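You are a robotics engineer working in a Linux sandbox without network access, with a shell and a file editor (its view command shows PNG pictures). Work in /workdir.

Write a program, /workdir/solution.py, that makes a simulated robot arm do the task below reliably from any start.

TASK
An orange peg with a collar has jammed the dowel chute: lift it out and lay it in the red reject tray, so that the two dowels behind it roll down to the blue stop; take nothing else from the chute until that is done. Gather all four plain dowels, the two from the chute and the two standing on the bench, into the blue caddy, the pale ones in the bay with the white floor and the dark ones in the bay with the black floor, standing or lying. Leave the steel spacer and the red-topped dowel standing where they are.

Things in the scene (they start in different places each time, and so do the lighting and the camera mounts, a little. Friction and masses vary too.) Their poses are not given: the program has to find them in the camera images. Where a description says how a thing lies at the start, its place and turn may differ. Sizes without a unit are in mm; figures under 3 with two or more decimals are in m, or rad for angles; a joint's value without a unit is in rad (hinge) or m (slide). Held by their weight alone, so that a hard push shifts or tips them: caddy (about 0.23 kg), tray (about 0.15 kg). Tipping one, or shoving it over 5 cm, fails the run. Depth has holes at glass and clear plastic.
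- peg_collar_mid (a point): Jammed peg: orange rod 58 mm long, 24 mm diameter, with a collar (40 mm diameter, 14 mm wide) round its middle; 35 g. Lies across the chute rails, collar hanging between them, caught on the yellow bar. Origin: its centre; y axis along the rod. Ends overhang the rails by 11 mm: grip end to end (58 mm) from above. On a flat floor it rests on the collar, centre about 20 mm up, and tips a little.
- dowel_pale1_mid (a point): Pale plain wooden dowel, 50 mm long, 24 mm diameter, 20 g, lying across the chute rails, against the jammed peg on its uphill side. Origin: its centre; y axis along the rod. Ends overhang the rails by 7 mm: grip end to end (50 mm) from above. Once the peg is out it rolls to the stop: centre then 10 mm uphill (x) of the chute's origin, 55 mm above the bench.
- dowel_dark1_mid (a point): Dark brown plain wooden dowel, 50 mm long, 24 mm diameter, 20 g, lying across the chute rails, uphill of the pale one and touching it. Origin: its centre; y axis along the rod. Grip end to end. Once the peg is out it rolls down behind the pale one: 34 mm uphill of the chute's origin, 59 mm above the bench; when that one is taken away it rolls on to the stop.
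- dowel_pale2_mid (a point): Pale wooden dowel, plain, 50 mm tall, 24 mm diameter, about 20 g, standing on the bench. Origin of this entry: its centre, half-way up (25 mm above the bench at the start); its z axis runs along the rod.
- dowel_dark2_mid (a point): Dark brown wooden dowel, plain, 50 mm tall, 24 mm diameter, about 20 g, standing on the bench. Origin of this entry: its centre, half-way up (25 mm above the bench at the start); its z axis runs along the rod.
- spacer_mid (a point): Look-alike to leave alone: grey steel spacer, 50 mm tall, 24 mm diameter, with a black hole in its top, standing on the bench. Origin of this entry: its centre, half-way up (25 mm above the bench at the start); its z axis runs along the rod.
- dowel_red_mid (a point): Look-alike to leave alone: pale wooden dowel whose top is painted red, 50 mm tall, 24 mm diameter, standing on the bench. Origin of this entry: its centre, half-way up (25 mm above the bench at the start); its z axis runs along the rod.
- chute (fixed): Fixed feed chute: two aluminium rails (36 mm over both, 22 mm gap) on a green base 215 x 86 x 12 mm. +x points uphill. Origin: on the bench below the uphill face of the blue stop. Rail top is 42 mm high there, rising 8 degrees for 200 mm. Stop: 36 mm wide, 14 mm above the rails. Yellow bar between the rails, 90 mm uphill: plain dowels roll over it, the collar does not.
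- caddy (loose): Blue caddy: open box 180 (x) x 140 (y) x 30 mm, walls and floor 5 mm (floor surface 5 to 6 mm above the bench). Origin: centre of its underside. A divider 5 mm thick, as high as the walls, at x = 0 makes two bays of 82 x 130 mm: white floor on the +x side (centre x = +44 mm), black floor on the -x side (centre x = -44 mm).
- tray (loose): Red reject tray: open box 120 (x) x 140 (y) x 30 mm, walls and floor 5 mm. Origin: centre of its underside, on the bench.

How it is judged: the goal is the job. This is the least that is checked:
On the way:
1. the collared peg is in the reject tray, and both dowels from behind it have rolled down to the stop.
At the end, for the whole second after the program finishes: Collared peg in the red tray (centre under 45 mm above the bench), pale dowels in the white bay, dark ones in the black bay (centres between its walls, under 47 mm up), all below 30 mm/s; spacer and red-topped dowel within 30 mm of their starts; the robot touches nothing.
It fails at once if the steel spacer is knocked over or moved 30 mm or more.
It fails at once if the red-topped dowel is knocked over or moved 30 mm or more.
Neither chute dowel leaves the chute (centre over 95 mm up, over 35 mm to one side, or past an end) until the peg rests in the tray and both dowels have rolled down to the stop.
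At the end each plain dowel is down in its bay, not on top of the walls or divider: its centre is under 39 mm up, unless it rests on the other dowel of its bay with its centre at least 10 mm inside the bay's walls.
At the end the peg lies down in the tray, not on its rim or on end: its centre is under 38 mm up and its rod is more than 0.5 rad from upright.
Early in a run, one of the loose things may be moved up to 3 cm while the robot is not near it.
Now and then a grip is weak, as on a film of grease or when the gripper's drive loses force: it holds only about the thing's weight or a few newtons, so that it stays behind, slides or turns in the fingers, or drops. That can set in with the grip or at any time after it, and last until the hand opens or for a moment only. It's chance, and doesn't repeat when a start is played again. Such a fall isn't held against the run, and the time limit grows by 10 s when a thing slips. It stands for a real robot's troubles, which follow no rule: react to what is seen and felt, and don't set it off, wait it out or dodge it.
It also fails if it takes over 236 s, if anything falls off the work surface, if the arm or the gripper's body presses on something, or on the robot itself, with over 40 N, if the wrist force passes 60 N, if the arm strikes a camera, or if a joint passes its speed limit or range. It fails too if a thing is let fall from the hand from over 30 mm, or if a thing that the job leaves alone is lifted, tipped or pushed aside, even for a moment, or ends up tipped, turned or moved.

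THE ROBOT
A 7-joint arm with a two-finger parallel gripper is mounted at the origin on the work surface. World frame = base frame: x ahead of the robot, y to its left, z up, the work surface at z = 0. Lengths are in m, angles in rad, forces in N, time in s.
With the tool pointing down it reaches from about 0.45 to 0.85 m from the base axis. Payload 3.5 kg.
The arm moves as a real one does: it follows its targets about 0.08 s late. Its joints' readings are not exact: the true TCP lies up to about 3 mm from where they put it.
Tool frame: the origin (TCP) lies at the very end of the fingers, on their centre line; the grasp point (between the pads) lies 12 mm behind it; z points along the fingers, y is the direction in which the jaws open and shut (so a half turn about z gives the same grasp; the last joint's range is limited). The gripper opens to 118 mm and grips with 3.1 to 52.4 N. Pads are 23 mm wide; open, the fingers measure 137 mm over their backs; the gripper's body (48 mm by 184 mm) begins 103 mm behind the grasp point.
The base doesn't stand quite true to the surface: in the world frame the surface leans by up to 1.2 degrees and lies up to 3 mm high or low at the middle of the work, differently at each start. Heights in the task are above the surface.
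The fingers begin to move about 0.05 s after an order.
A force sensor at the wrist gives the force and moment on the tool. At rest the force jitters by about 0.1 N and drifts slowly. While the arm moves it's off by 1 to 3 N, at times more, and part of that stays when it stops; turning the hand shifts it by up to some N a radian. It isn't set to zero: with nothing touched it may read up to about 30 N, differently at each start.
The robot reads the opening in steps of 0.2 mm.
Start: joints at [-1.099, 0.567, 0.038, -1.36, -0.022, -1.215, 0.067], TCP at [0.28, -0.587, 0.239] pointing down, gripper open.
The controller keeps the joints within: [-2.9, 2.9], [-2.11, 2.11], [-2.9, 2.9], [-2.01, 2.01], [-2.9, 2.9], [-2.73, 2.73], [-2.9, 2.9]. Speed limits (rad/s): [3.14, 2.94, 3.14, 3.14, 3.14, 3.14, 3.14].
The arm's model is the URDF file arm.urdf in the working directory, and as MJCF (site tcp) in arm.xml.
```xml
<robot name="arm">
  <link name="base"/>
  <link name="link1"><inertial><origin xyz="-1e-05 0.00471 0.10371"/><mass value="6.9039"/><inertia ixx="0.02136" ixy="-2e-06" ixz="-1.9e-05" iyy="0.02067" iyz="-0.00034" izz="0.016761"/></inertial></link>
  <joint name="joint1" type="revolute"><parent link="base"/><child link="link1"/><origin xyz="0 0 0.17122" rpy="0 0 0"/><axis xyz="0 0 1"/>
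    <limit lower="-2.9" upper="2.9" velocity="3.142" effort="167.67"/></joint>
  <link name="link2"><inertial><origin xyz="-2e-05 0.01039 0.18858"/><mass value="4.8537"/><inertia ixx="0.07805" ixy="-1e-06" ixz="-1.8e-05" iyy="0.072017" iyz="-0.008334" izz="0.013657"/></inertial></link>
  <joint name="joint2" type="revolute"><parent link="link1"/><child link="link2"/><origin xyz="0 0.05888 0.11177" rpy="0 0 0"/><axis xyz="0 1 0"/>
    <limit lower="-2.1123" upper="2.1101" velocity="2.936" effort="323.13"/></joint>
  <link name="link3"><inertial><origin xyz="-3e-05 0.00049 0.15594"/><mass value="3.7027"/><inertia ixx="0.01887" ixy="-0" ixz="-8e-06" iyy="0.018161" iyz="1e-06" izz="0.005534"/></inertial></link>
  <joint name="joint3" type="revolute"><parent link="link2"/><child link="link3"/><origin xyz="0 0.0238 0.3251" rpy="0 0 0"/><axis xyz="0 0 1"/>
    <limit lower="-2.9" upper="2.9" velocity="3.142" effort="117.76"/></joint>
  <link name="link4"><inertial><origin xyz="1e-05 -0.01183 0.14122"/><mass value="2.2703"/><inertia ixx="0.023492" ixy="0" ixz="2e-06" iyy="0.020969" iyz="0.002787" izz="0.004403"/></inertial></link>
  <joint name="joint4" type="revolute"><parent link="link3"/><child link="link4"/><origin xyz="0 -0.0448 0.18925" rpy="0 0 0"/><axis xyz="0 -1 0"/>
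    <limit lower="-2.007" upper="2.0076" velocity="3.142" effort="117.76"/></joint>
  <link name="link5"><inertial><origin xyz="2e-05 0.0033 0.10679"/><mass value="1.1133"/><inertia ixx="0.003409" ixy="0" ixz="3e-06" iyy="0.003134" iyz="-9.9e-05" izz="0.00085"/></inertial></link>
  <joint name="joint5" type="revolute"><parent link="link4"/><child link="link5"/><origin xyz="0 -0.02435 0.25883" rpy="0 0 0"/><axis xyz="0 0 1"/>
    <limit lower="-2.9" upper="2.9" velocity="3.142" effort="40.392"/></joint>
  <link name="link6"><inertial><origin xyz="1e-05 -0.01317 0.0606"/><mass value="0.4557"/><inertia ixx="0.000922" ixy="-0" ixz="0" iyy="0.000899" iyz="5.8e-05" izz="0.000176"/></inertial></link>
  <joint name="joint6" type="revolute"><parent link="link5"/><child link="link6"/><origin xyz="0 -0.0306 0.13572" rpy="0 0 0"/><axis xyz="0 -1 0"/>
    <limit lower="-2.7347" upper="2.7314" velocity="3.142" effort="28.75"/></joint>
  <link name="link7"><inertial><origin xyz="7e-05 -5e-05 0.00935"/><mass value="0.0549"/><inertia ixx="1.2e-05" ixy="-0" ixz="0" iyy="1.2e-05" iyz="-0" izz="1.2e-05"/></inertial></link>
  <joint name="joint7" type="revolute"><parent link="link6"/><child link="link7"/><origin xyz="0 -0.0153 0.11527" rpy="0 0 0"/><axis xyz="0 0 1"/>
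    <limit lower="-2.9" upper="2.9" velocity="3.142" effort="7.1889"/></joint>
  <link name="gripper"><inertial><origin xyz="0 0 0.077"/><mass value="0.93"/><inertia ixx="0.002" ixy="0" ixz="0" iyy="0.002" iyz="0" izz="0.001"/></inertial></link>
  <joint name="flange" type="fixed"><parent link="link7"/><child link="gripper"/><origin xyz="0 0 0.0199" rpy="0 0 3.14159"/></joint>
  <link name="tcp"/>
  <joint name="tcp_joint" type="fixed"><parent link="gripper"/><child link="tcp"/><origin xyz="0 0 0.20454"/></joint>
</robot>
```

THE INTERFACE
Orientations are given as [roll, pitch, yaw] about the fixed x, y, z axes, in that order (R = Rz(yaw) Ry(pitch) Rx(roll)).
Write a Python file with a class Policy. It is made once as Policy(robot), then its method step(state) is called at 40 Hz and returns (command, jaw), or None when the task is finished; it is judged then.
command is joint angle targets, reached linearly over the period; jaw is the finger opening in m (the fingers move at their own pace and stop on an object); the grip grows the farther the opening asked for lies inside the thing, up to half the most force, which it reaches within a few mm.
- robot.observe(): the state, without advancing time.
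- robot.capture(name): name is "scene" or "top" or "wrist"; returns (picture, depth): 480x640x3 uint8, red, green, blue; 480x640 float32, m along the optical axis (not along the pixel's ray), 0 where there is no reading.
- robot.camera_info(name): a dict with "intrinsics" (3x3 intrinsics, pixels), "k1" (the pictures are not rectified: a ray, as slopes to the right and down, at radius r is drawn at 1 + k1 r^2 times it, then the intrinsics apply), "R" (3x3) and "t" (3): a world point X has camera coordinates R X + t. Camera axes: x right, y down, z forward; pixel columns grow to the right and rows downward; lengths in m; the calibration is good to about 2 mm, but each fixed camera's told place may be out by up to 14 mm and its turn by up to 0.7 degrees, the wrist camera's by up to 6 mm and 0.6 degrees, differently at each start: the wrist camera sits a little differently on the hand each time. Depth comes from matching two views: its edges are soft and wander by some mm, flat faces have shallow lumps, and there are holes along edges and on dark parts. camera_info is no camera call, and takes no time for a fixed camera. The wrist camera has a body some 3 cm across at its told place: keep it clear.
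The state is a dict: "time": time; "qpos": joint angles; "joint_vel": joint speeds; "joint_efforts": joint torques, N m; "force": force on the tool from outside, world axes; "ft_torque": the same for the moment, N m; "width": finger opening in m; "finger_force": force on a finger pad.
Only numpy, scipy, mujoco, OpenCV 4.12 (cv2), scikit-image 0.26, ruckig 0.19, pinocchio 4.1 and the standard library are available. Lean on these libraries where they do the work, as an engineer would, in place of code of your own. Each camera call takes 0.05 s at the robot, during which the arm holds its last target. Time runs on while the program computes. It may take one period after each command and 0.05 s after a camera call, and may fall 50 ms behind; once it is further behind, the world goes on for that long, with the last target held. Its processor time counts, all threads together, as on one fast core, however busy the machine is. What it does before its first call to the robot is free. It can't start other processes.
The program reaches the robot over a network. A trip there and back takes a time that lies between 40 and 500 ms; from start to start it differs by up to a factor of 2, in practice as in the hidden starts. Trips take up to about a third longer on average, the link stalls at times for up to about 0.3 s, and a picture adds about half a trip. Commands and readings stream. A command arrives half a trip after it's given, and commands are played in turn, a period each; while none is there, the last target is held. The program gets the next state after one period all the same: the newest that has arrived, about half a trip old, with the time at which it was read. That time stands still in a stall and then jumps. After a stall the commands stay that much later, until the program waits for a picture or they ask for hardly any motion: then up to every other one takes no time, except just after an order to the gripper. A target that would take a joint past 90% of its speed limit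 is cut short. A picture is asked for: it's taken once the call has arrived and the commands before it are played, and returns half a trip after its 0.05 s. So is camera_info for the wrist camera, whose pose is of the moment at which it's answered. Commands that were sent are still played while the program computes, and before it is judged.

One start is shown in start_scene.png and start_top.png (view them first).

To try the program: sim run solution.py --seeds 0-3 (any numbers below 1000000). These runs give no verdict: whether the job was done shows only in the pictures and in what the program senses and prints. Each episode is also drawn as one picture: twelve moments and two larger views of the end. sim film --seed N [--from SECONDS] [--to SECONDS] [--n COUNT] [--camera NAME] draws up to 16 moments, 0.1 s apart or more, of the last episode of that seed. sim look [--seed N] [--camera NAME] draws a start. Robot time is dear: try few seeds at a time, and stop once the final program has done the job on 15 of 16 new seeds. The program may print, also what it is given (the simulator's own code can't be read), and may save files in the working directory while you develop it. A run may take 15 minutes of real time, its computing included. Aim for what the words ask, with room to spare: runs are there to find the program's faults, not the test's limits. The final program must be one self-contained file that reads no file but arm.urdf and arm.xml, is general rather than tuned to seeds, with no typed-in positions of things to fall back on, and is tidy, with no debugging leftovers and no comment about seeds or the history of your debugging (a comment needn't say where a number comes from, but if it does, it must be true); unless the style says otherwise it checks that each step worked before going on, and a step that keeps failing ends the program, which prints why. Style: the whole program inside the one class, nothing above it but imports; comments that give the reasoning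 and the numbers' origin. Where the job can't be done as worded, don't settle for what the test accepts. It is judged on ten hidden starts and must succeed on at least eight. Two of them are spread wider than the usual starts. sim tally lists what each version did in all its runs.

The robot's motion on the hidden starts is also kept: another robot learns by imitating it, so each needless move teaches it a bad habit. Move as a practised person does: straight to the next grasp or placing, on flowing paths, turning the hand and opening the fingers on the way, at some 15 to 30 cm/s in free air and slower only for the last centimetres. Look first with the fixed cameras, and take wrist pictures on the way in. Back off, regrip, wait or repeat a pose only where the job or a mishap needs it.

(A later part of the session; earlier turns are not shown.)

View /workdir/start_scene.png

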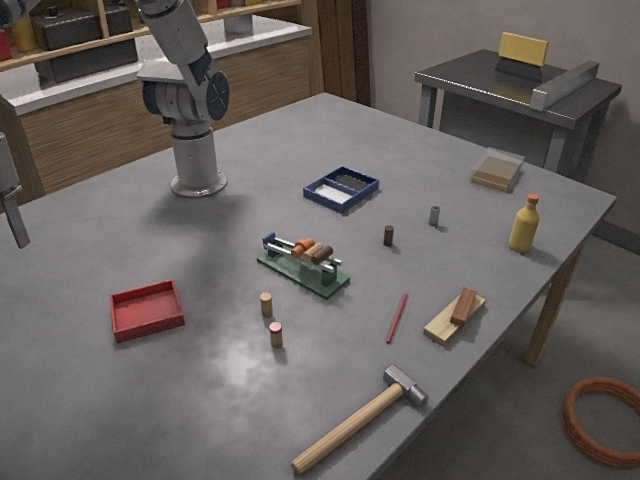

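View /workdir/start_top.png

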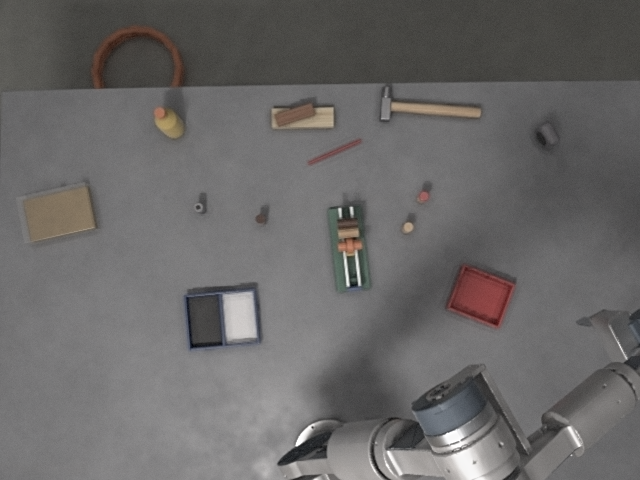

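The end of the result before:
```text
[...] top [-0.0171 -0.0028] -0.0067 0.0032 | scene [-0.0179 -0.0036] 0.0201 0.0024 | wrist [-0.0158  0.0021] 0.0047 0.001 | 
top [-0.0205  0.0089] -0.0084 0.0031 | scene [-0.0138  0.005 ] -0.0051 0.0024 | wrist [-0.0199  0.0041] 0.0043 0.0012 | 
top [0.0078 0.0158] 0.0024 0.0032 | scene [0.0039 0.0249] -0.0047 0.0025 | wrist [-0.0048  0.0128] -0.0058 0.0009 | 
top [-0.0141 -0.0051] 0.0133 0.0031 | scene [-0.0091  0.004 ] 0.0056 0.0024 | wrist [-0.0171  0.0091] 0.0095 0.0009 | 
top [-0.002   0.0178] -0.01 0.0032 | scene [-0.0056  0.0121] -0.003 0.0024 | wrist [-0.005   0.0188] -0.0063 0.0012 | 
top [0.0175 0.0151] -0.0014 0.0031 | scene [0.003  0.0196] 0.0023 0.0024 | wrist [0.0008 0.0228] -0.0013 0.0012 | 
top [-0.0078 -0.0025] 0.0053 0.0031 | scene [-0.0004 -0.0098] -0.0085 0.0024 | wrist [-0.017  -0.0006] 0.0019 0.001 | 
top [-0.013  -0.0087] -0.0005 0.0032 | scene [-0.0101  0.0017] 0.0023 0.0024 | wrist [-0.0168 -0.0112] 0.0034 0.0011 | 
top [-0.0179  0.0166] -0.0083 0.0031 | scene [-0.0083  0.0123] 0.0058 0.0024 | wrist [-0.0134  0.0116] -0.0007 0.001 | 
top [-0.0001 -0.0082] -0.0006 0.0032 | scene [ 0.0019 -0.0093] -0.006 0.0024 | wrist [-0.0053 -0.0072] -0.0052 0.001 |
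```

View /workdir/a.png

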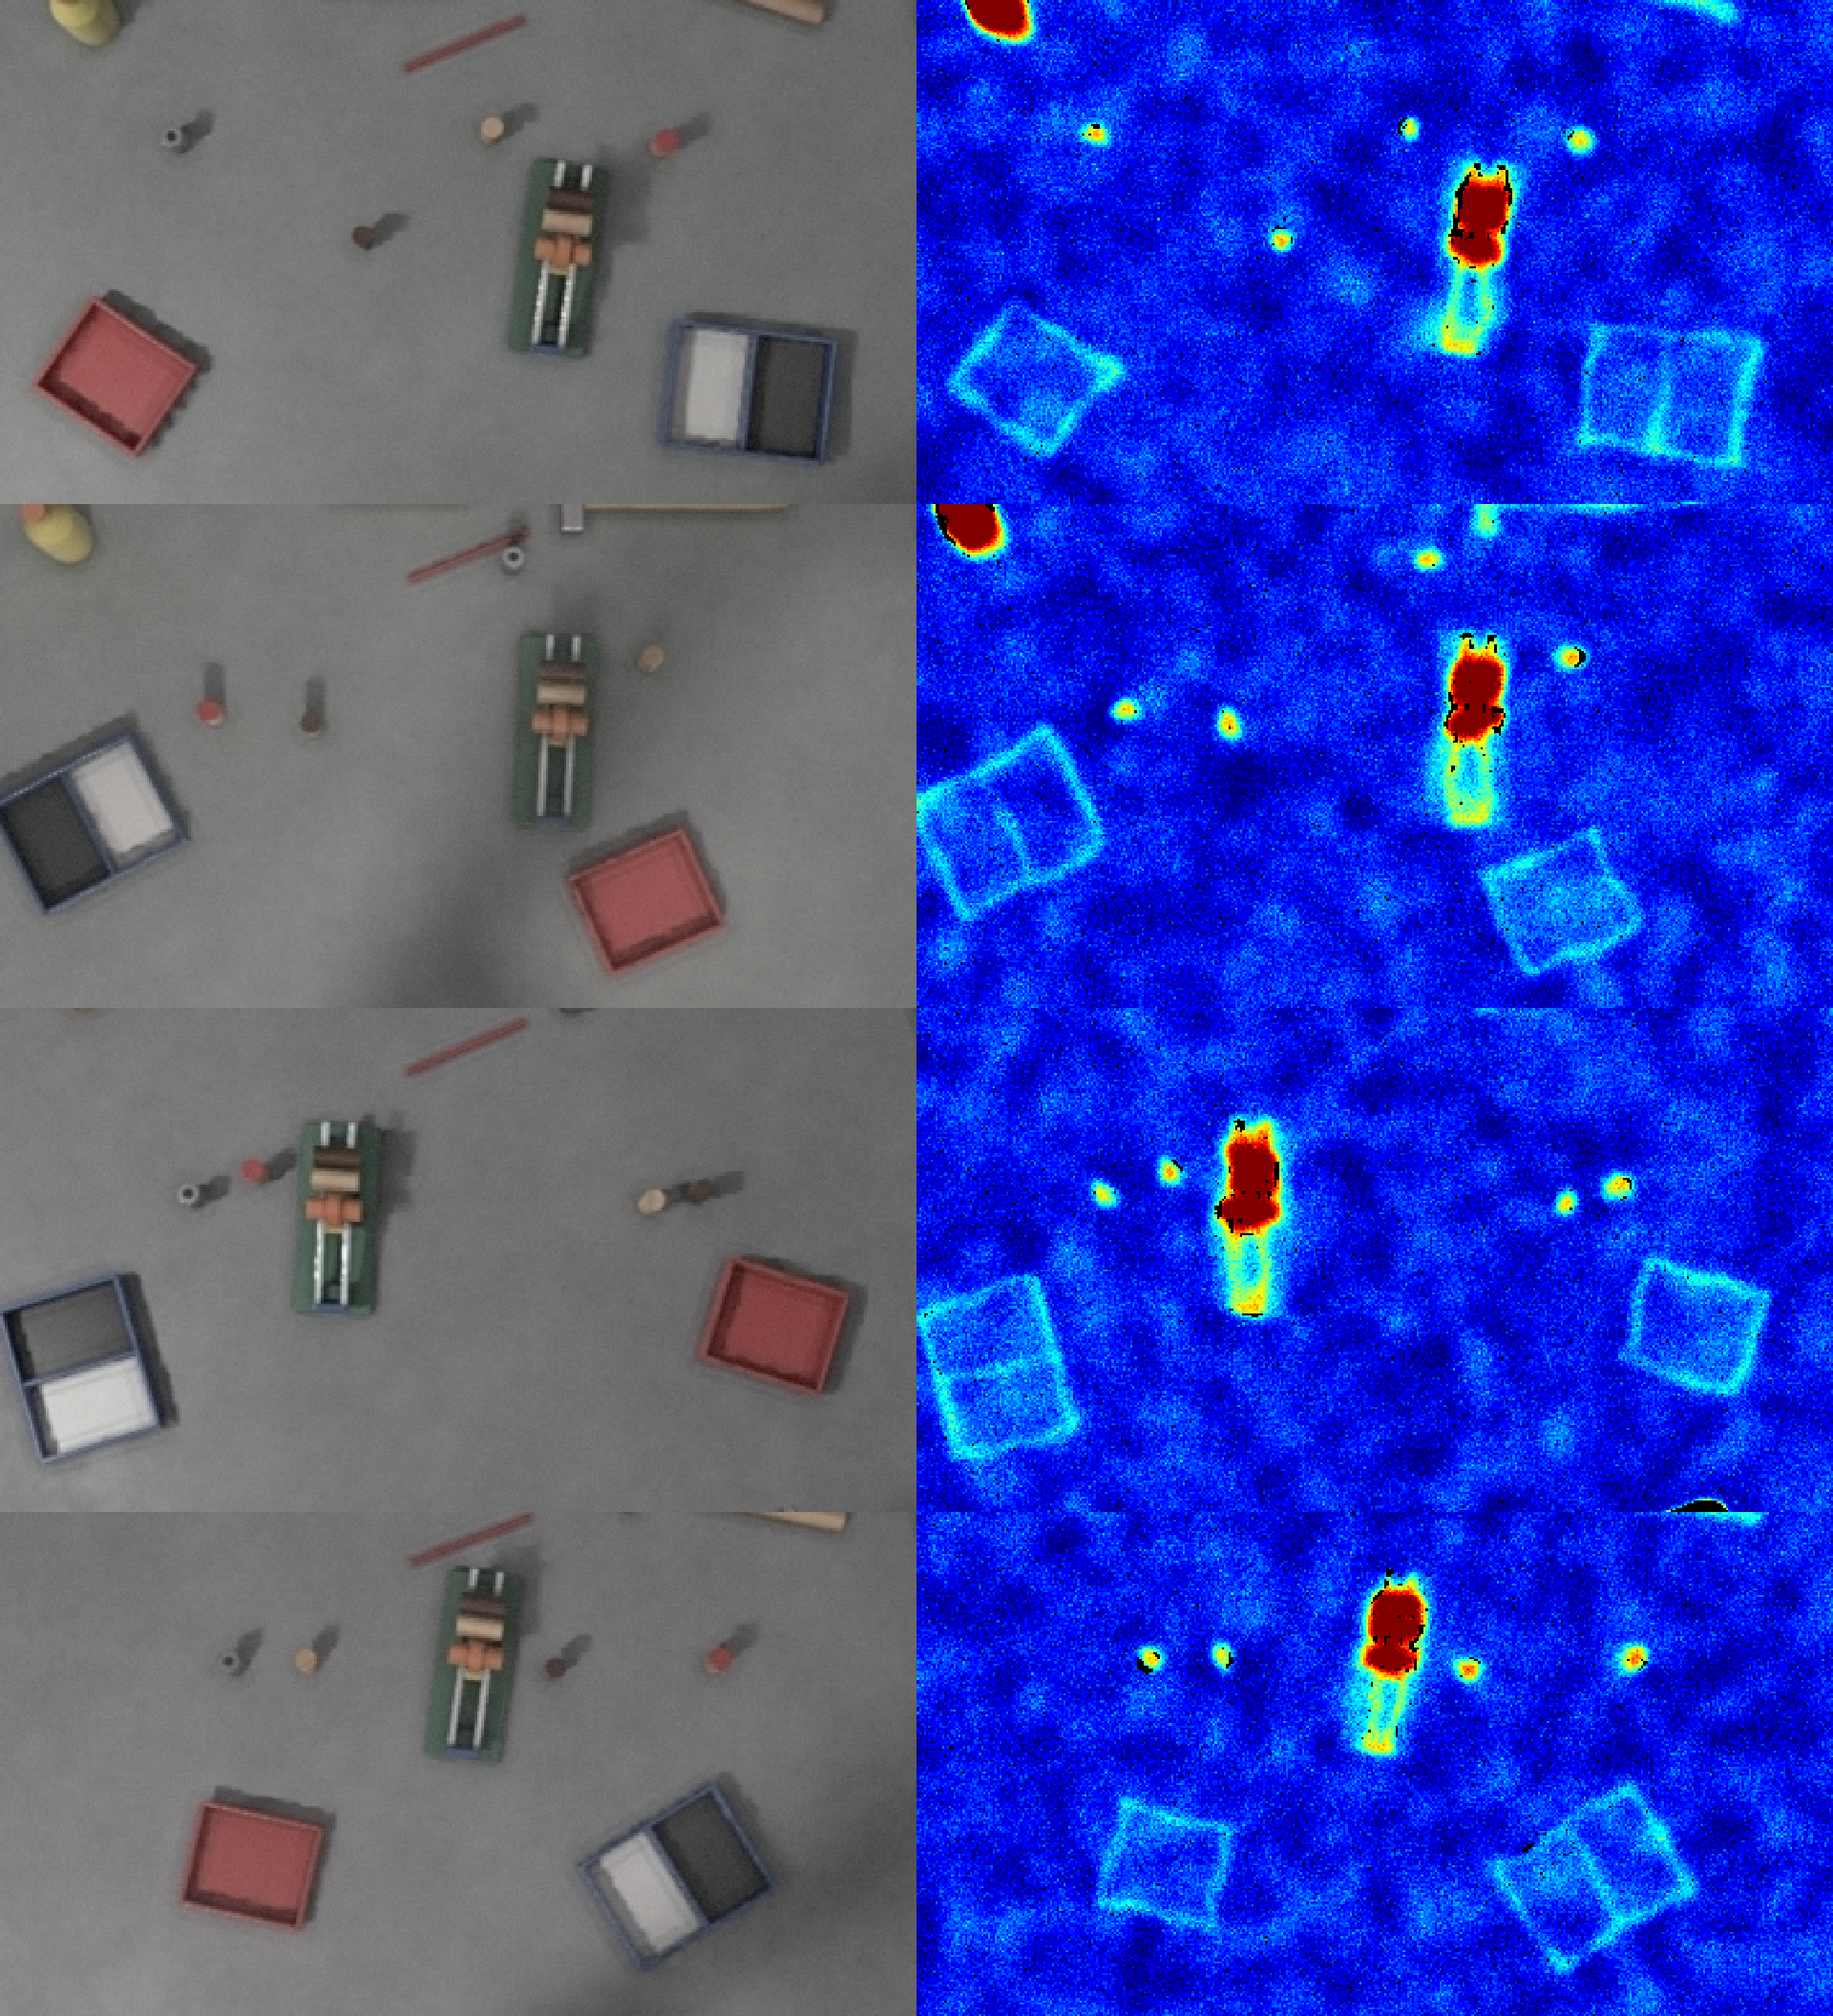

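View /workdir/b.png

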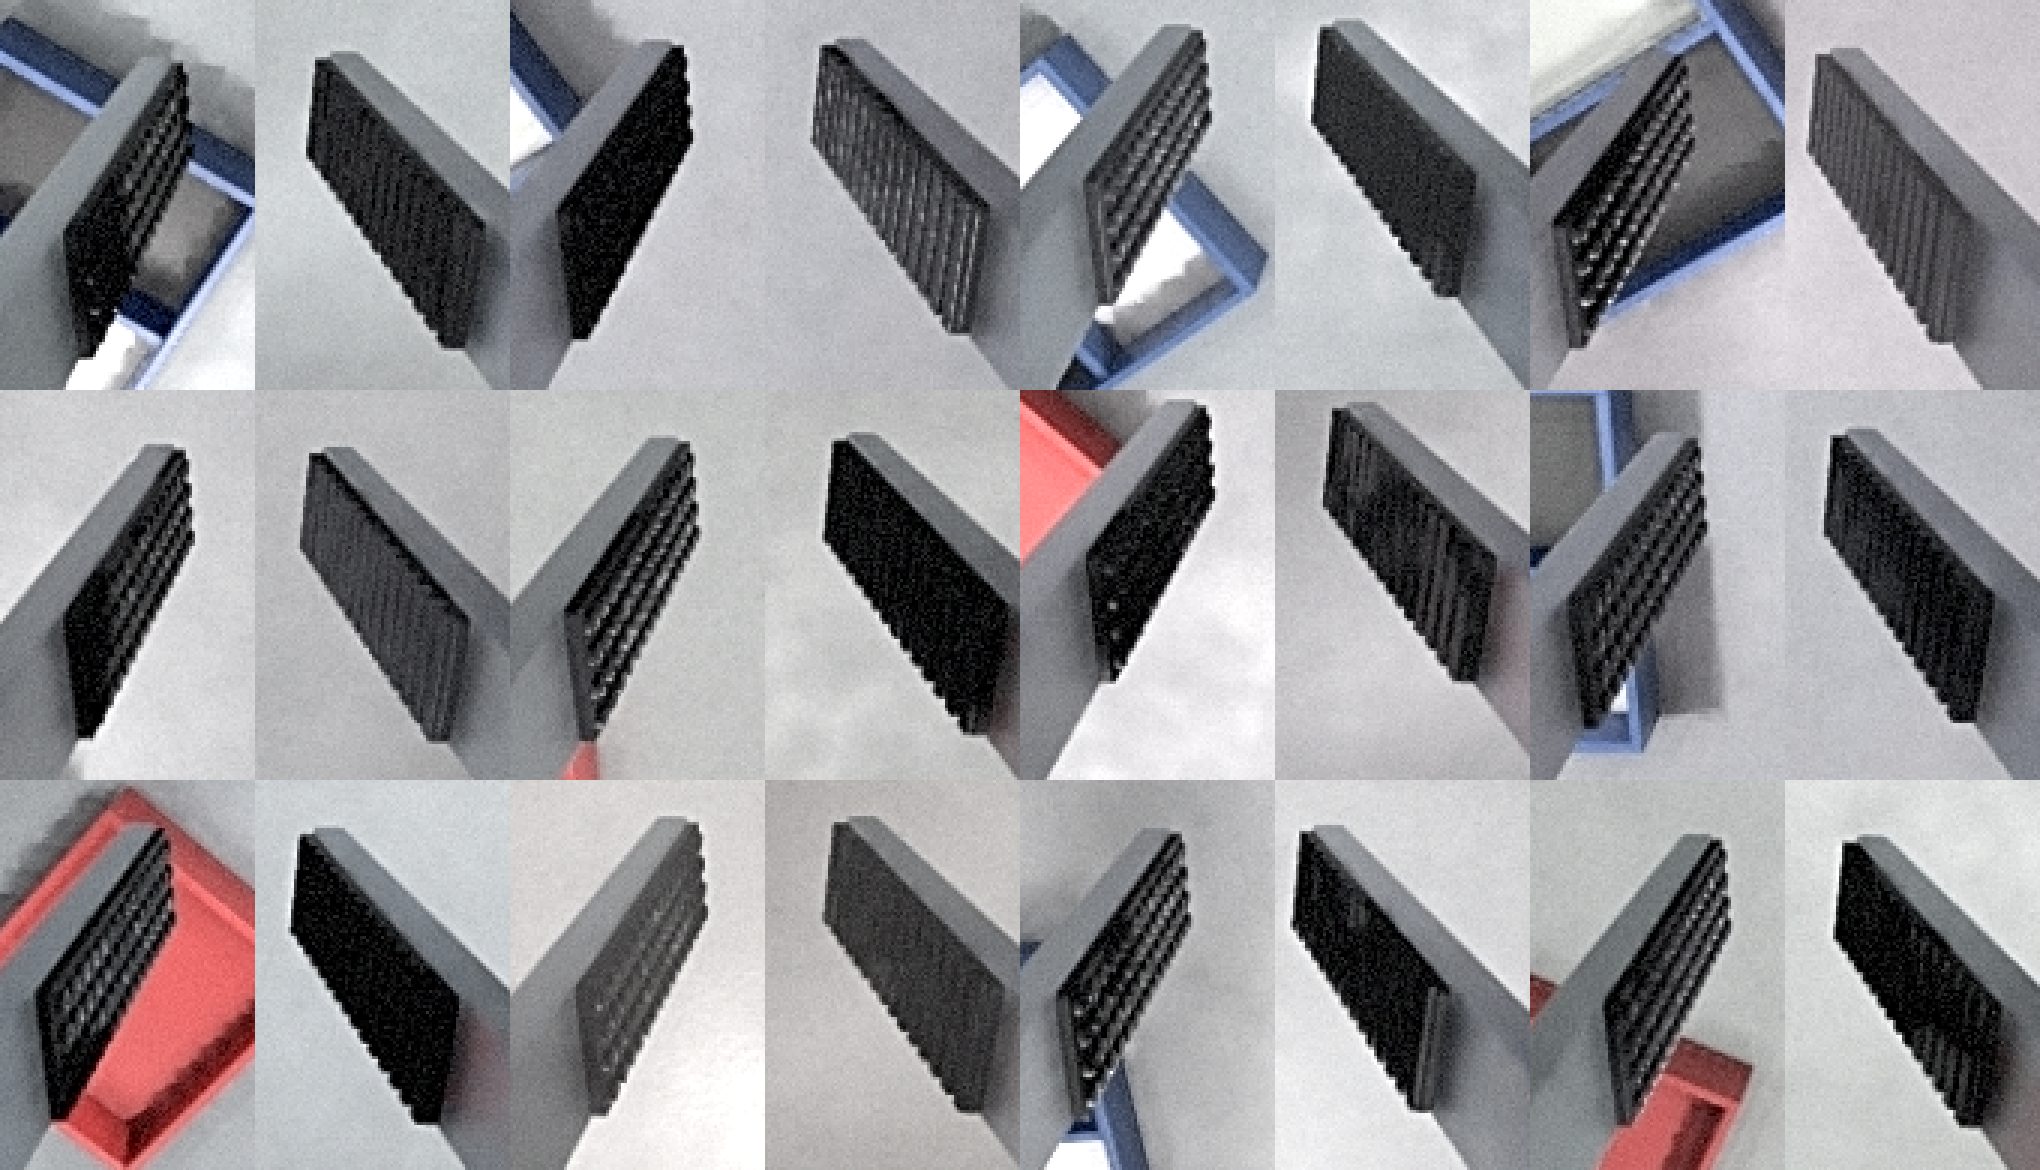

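```bash
cd /workdir; cat > cal.py <<'E'
import pickle,glob,numpy as np,cv2,mujoco,time
from scipy.optimize import minimize,least_squares
from scipy.ndimage import map_coordinates
from scipy.spatial.transform import Rotation as Ro
np.set_printoptions(precision=2,suppress=True,linewidth=150)
D=[pickle.load(open(f,'rb')) for f in sorted(glob.glob('d/p*.pkl'))]
m=mujoco.MjModel.from_xml_path('arm.xml');dd=mujoco.MjData(m)
def outline(g):
    hw,z0,z1,th,yi=np.array(g)/1000
    return np.array([[[hw,s*(yi+th),z0],[hw,s*yi,z0],[-hw,s*yi,z0],[-hw,s*yi,z1],[-hw,s*(yi+th),z1],[hw,s*(yi+th),z1]] for s in (1,-1)])
S=[]
for d in D:
    dd.qpos[:]=d['state']['qpos'];mujoco.mj_kinematics(m,dd)
    R=dd.site_xmat[0].reshape(3,3);p=dd.site_xpos[0];c=d['wrist'][1]
    g=cv2.GaussianBlur(d['wrist'][0][0].max(2).astype('f4'),(0,0),.7)
    S.append((g,R.T@c['R'].T,R.T@(-c['R'].T@c['t']-p),c))
def proj(s,x,g):
    im,Rc,pc,c=s
    X=(outline(g)-pc-x[:3]/1000)@(Rc@Ro.from_rotvec(np.radians(x[3:])).as_matrix())
    r=X[...,:2]/X[...,2:];r=r*(1+c['k1']*(r**2).sum(-1,keepdims=True))
    return r*c['intrinsics'][0,0]+c['intrinsics'][:2,2]
def score(s,x,g,w=1.):
    a=proj(s,x,g);e=np.roll(a,-1,1)-a
    n=e[...,::-1]*[1,-1];n/=np.linalg.norm(n,axis=-1,keepdims=True)
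    n*=np.sign((n*(a+e/2-a.mean(1,keepdims=True))).sum(-1,keepdims=True))
    q=a+np.linspace(.1,.9,16)[:,None,None,None]*e
    f=lambda q:map_coordinates(s[0],[q[...,1],q[...,0]],order=1)
    return (np.tanh((f(q+w*n)-f(q-w*n))/50)*np.array([.2,1,1,.3,1,1])).mean()
G=[11.5,0,-48,3,59]
X=[]
for s in S:
    best=max(([a,b,c,0,0,0] for a in range(-6,7) for b in range(-6,7) for c in (-4,0,4)),key=lambda x:score(s,np.array(x,float),G,2))
    X.append(np.array(best,float))
for it in range(4):
    for i,s in enumerate(S):
        f=lambda y:np.r_[y[:3],0,0,y[3]]
        y=X[i][[0,1,2,5]]
        X[i]=f(minimize(lambda y:-score(s,f(y),G,2 if it==0 else 1),y,method='Nelder-Mead',options=dict(initial_simplex=np.vstack([y,y+np.eye(4)*.7]),xatol=.02)).x)
    y=np.array(G)[[0,2,3]]
    y=minimize(lambda y:-sum(score(s,x,[y[0],0,y[1],y[2],59],2 if it==0 else 1) for s,x in zip(S,X)),y,method='Nelder-Mead').x
    G=[y[0],0,y[1],y[2],59];print(G)
for s,x in zip(S,X):print(x,score(s,x,G))
print(np.mean(X,0))
rows=[]
for d,s,x in zip(D,S,X):
    im=cv2.resize(np.clip(d['wrist'][0][0][...,::-1]*1.6,0,255).astype('u1'),None,fx=3,fy=3,interpolation=0)
    cv2.polylines(im,list(np.round(proj(s,x,G)*3+1).astype('i4')),True,(0,255,0))
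    rows.append(np.hstack([im[765:1155,540:795],im[765:1155,1275:1530]]))
cv2.imwrite('b.png',np.vstack([np.hstack(rows[i:i+3]) for i in (0,3)]))
# inner reach
for q3 in [0,.3,-.3,.6,-.6,1,-1]:
    def f(y):
        dd.qpos[:]=[0,y[0],q3,-1.97,y[1],y[2],0];mujoco.mj_kinematics(m,dd)
        return np.r_[dd.site_xmat[0].reshape(3,3)[:,2]-[0,0,-1],dd.site_xpos[0][2]-.015]
    r=least_squares(f,[.6,0,-.6]);print(q3,r.x,np.hypot(*dd.site_xpos[0][:2]),r.cost)
for d in D:
    (im,z),c=d['top'];h=cv2.cvtColor(im,cv2.COLOR_RGB2HSV);o=[]
    for mk in [((h[...,0]<6)|(h[...,0]>172))&(h[...,1]>90),(abs(h[...,0]-110.)<12)&(h[...,1]>70)]:
        n,l,st,ce=cv2.connectedComponentsWithStats(mk.astype('u1'));u=ce[1+st[1:,4].argmax()]
        r=c['R'].T@np.linalg.solve(c['intrinsics'],[*u,1]);e=-c['R'].T@c['t'];p=e-r*(e[2]-.02)/r[2];o+=[*p[:2],np.hypot(*p[:2])]
    print(np.array(o)*100)
E
python3 cal.py
```

View /workdir/b.png

```text
[np.float64(10.647201723506592), 0, np.float64(-53.35713958748058), np.float64(2.4929062180925463), 59]
[np.float64(10.430552055865114), 0, np.float64(-53.680961438244296), np.float64(2.3606123235876133), 59]
[np.float64(10.33902281453442), 0, np.float64(-53.91110598366497), np.float64(2.2493496967678697), 59]
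[np.float64(10.340475152413447), 0, np.float64(-54.01634041900428), np.float64(2.1652159024586926), 59]
[ 3.4  -1.56  4.79  0.    0.    0.3 ] 0.41586004041261426
[-0.12  0.07  6.51  0.    0.    0.27] 0.47490304827036506
[-1.05 -0.2  -1.1   0.    0.    0.11] 0.4458699205705973
[ 2.08  3.8   3.53  0.    0.   -0.17] 0.37228334031230287
[ 4.36 -1.53  2.31  0.    0.   -0.42] 0.4649137555805889
[ 0.23 -2.17  7.57  0.    0.   -0.12] 0.4785110455313164
[-4.02 -2.08 -0.36  0.    0.   -0.45] 0.4740779674151175
[ 0.37  1.16  4.88  0.    0.   -0.06] 0.4239876920277312
[ 1.56  1.21  5.1   0.    0.   -0.63] 0.46212867075785957
[-0.28 -3.    4.06  0.    0.   -0.23] 0.4194474713762853
[3.34 4.09 1.61 0.   0.   0.26] 0.5038710979143314
[ 4.52 -2.84  1.34  0.    0.   -0.74] 0.4551769174722722
[ 1.2  -0.26  3.35  0.    0.   -0.16]
0 [ 0.64 -0.   -0.53] 0.5083038502338771 1.5924843628671222e-19
0.3 [ 0.64 -0.33 -0.58] 0.5396586539138397 1.4348178085684907e-32
-0.3 [ 0.69  0.37 -0.54] 0.47530851750094627 2.645481445734611e-28
0.6 [ 0.67 -0.59 -0.68] 0.5664324852470146 7.956772520920165e-23
-0.6 [ 0.78  0.75 -0.62] 0.4462946824045384 5.0978778595094185e-22
1 [ 0.79 -0.88 -0.89] 0.5935576701637054 1.8166458097750885e-20
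-1 [ 1.02  1.17 -0.89] 0.4212083401870626 1.3377433290591988e-25
[ 40.47  36.2   54.3   36.39 -42.28  55.78]
[ 38.02  30.48  48.73  55.46 -37.    66.67]
[ 32.73  34.76  47.74  37.94 -31.67  49.42]
[ 38.67  27.85  47.66  30.85 -43.71  53.5 ]
[ 51.2   29.06  58.88  52.69 -19.05  56.03]
[ 37.66 -24.36  44.86  39.56  44.89  59.84]
[ 44.29 -37.27  57.88  43.96  47.79  64.93]
[ 46.07  22.23  51.15  47.3  -43.59  64.33]
[ 34.82 -39.11  52.36  26.81  30.3   40.45]
[ 49.54 -27.43  56.63  40.62  32.69  52.14]
[ 38.81  21.34  44.29  37.71 -37.07  52.88]
[ 33.96 -28.19  44.14  35.52  38.81  52.61]
```

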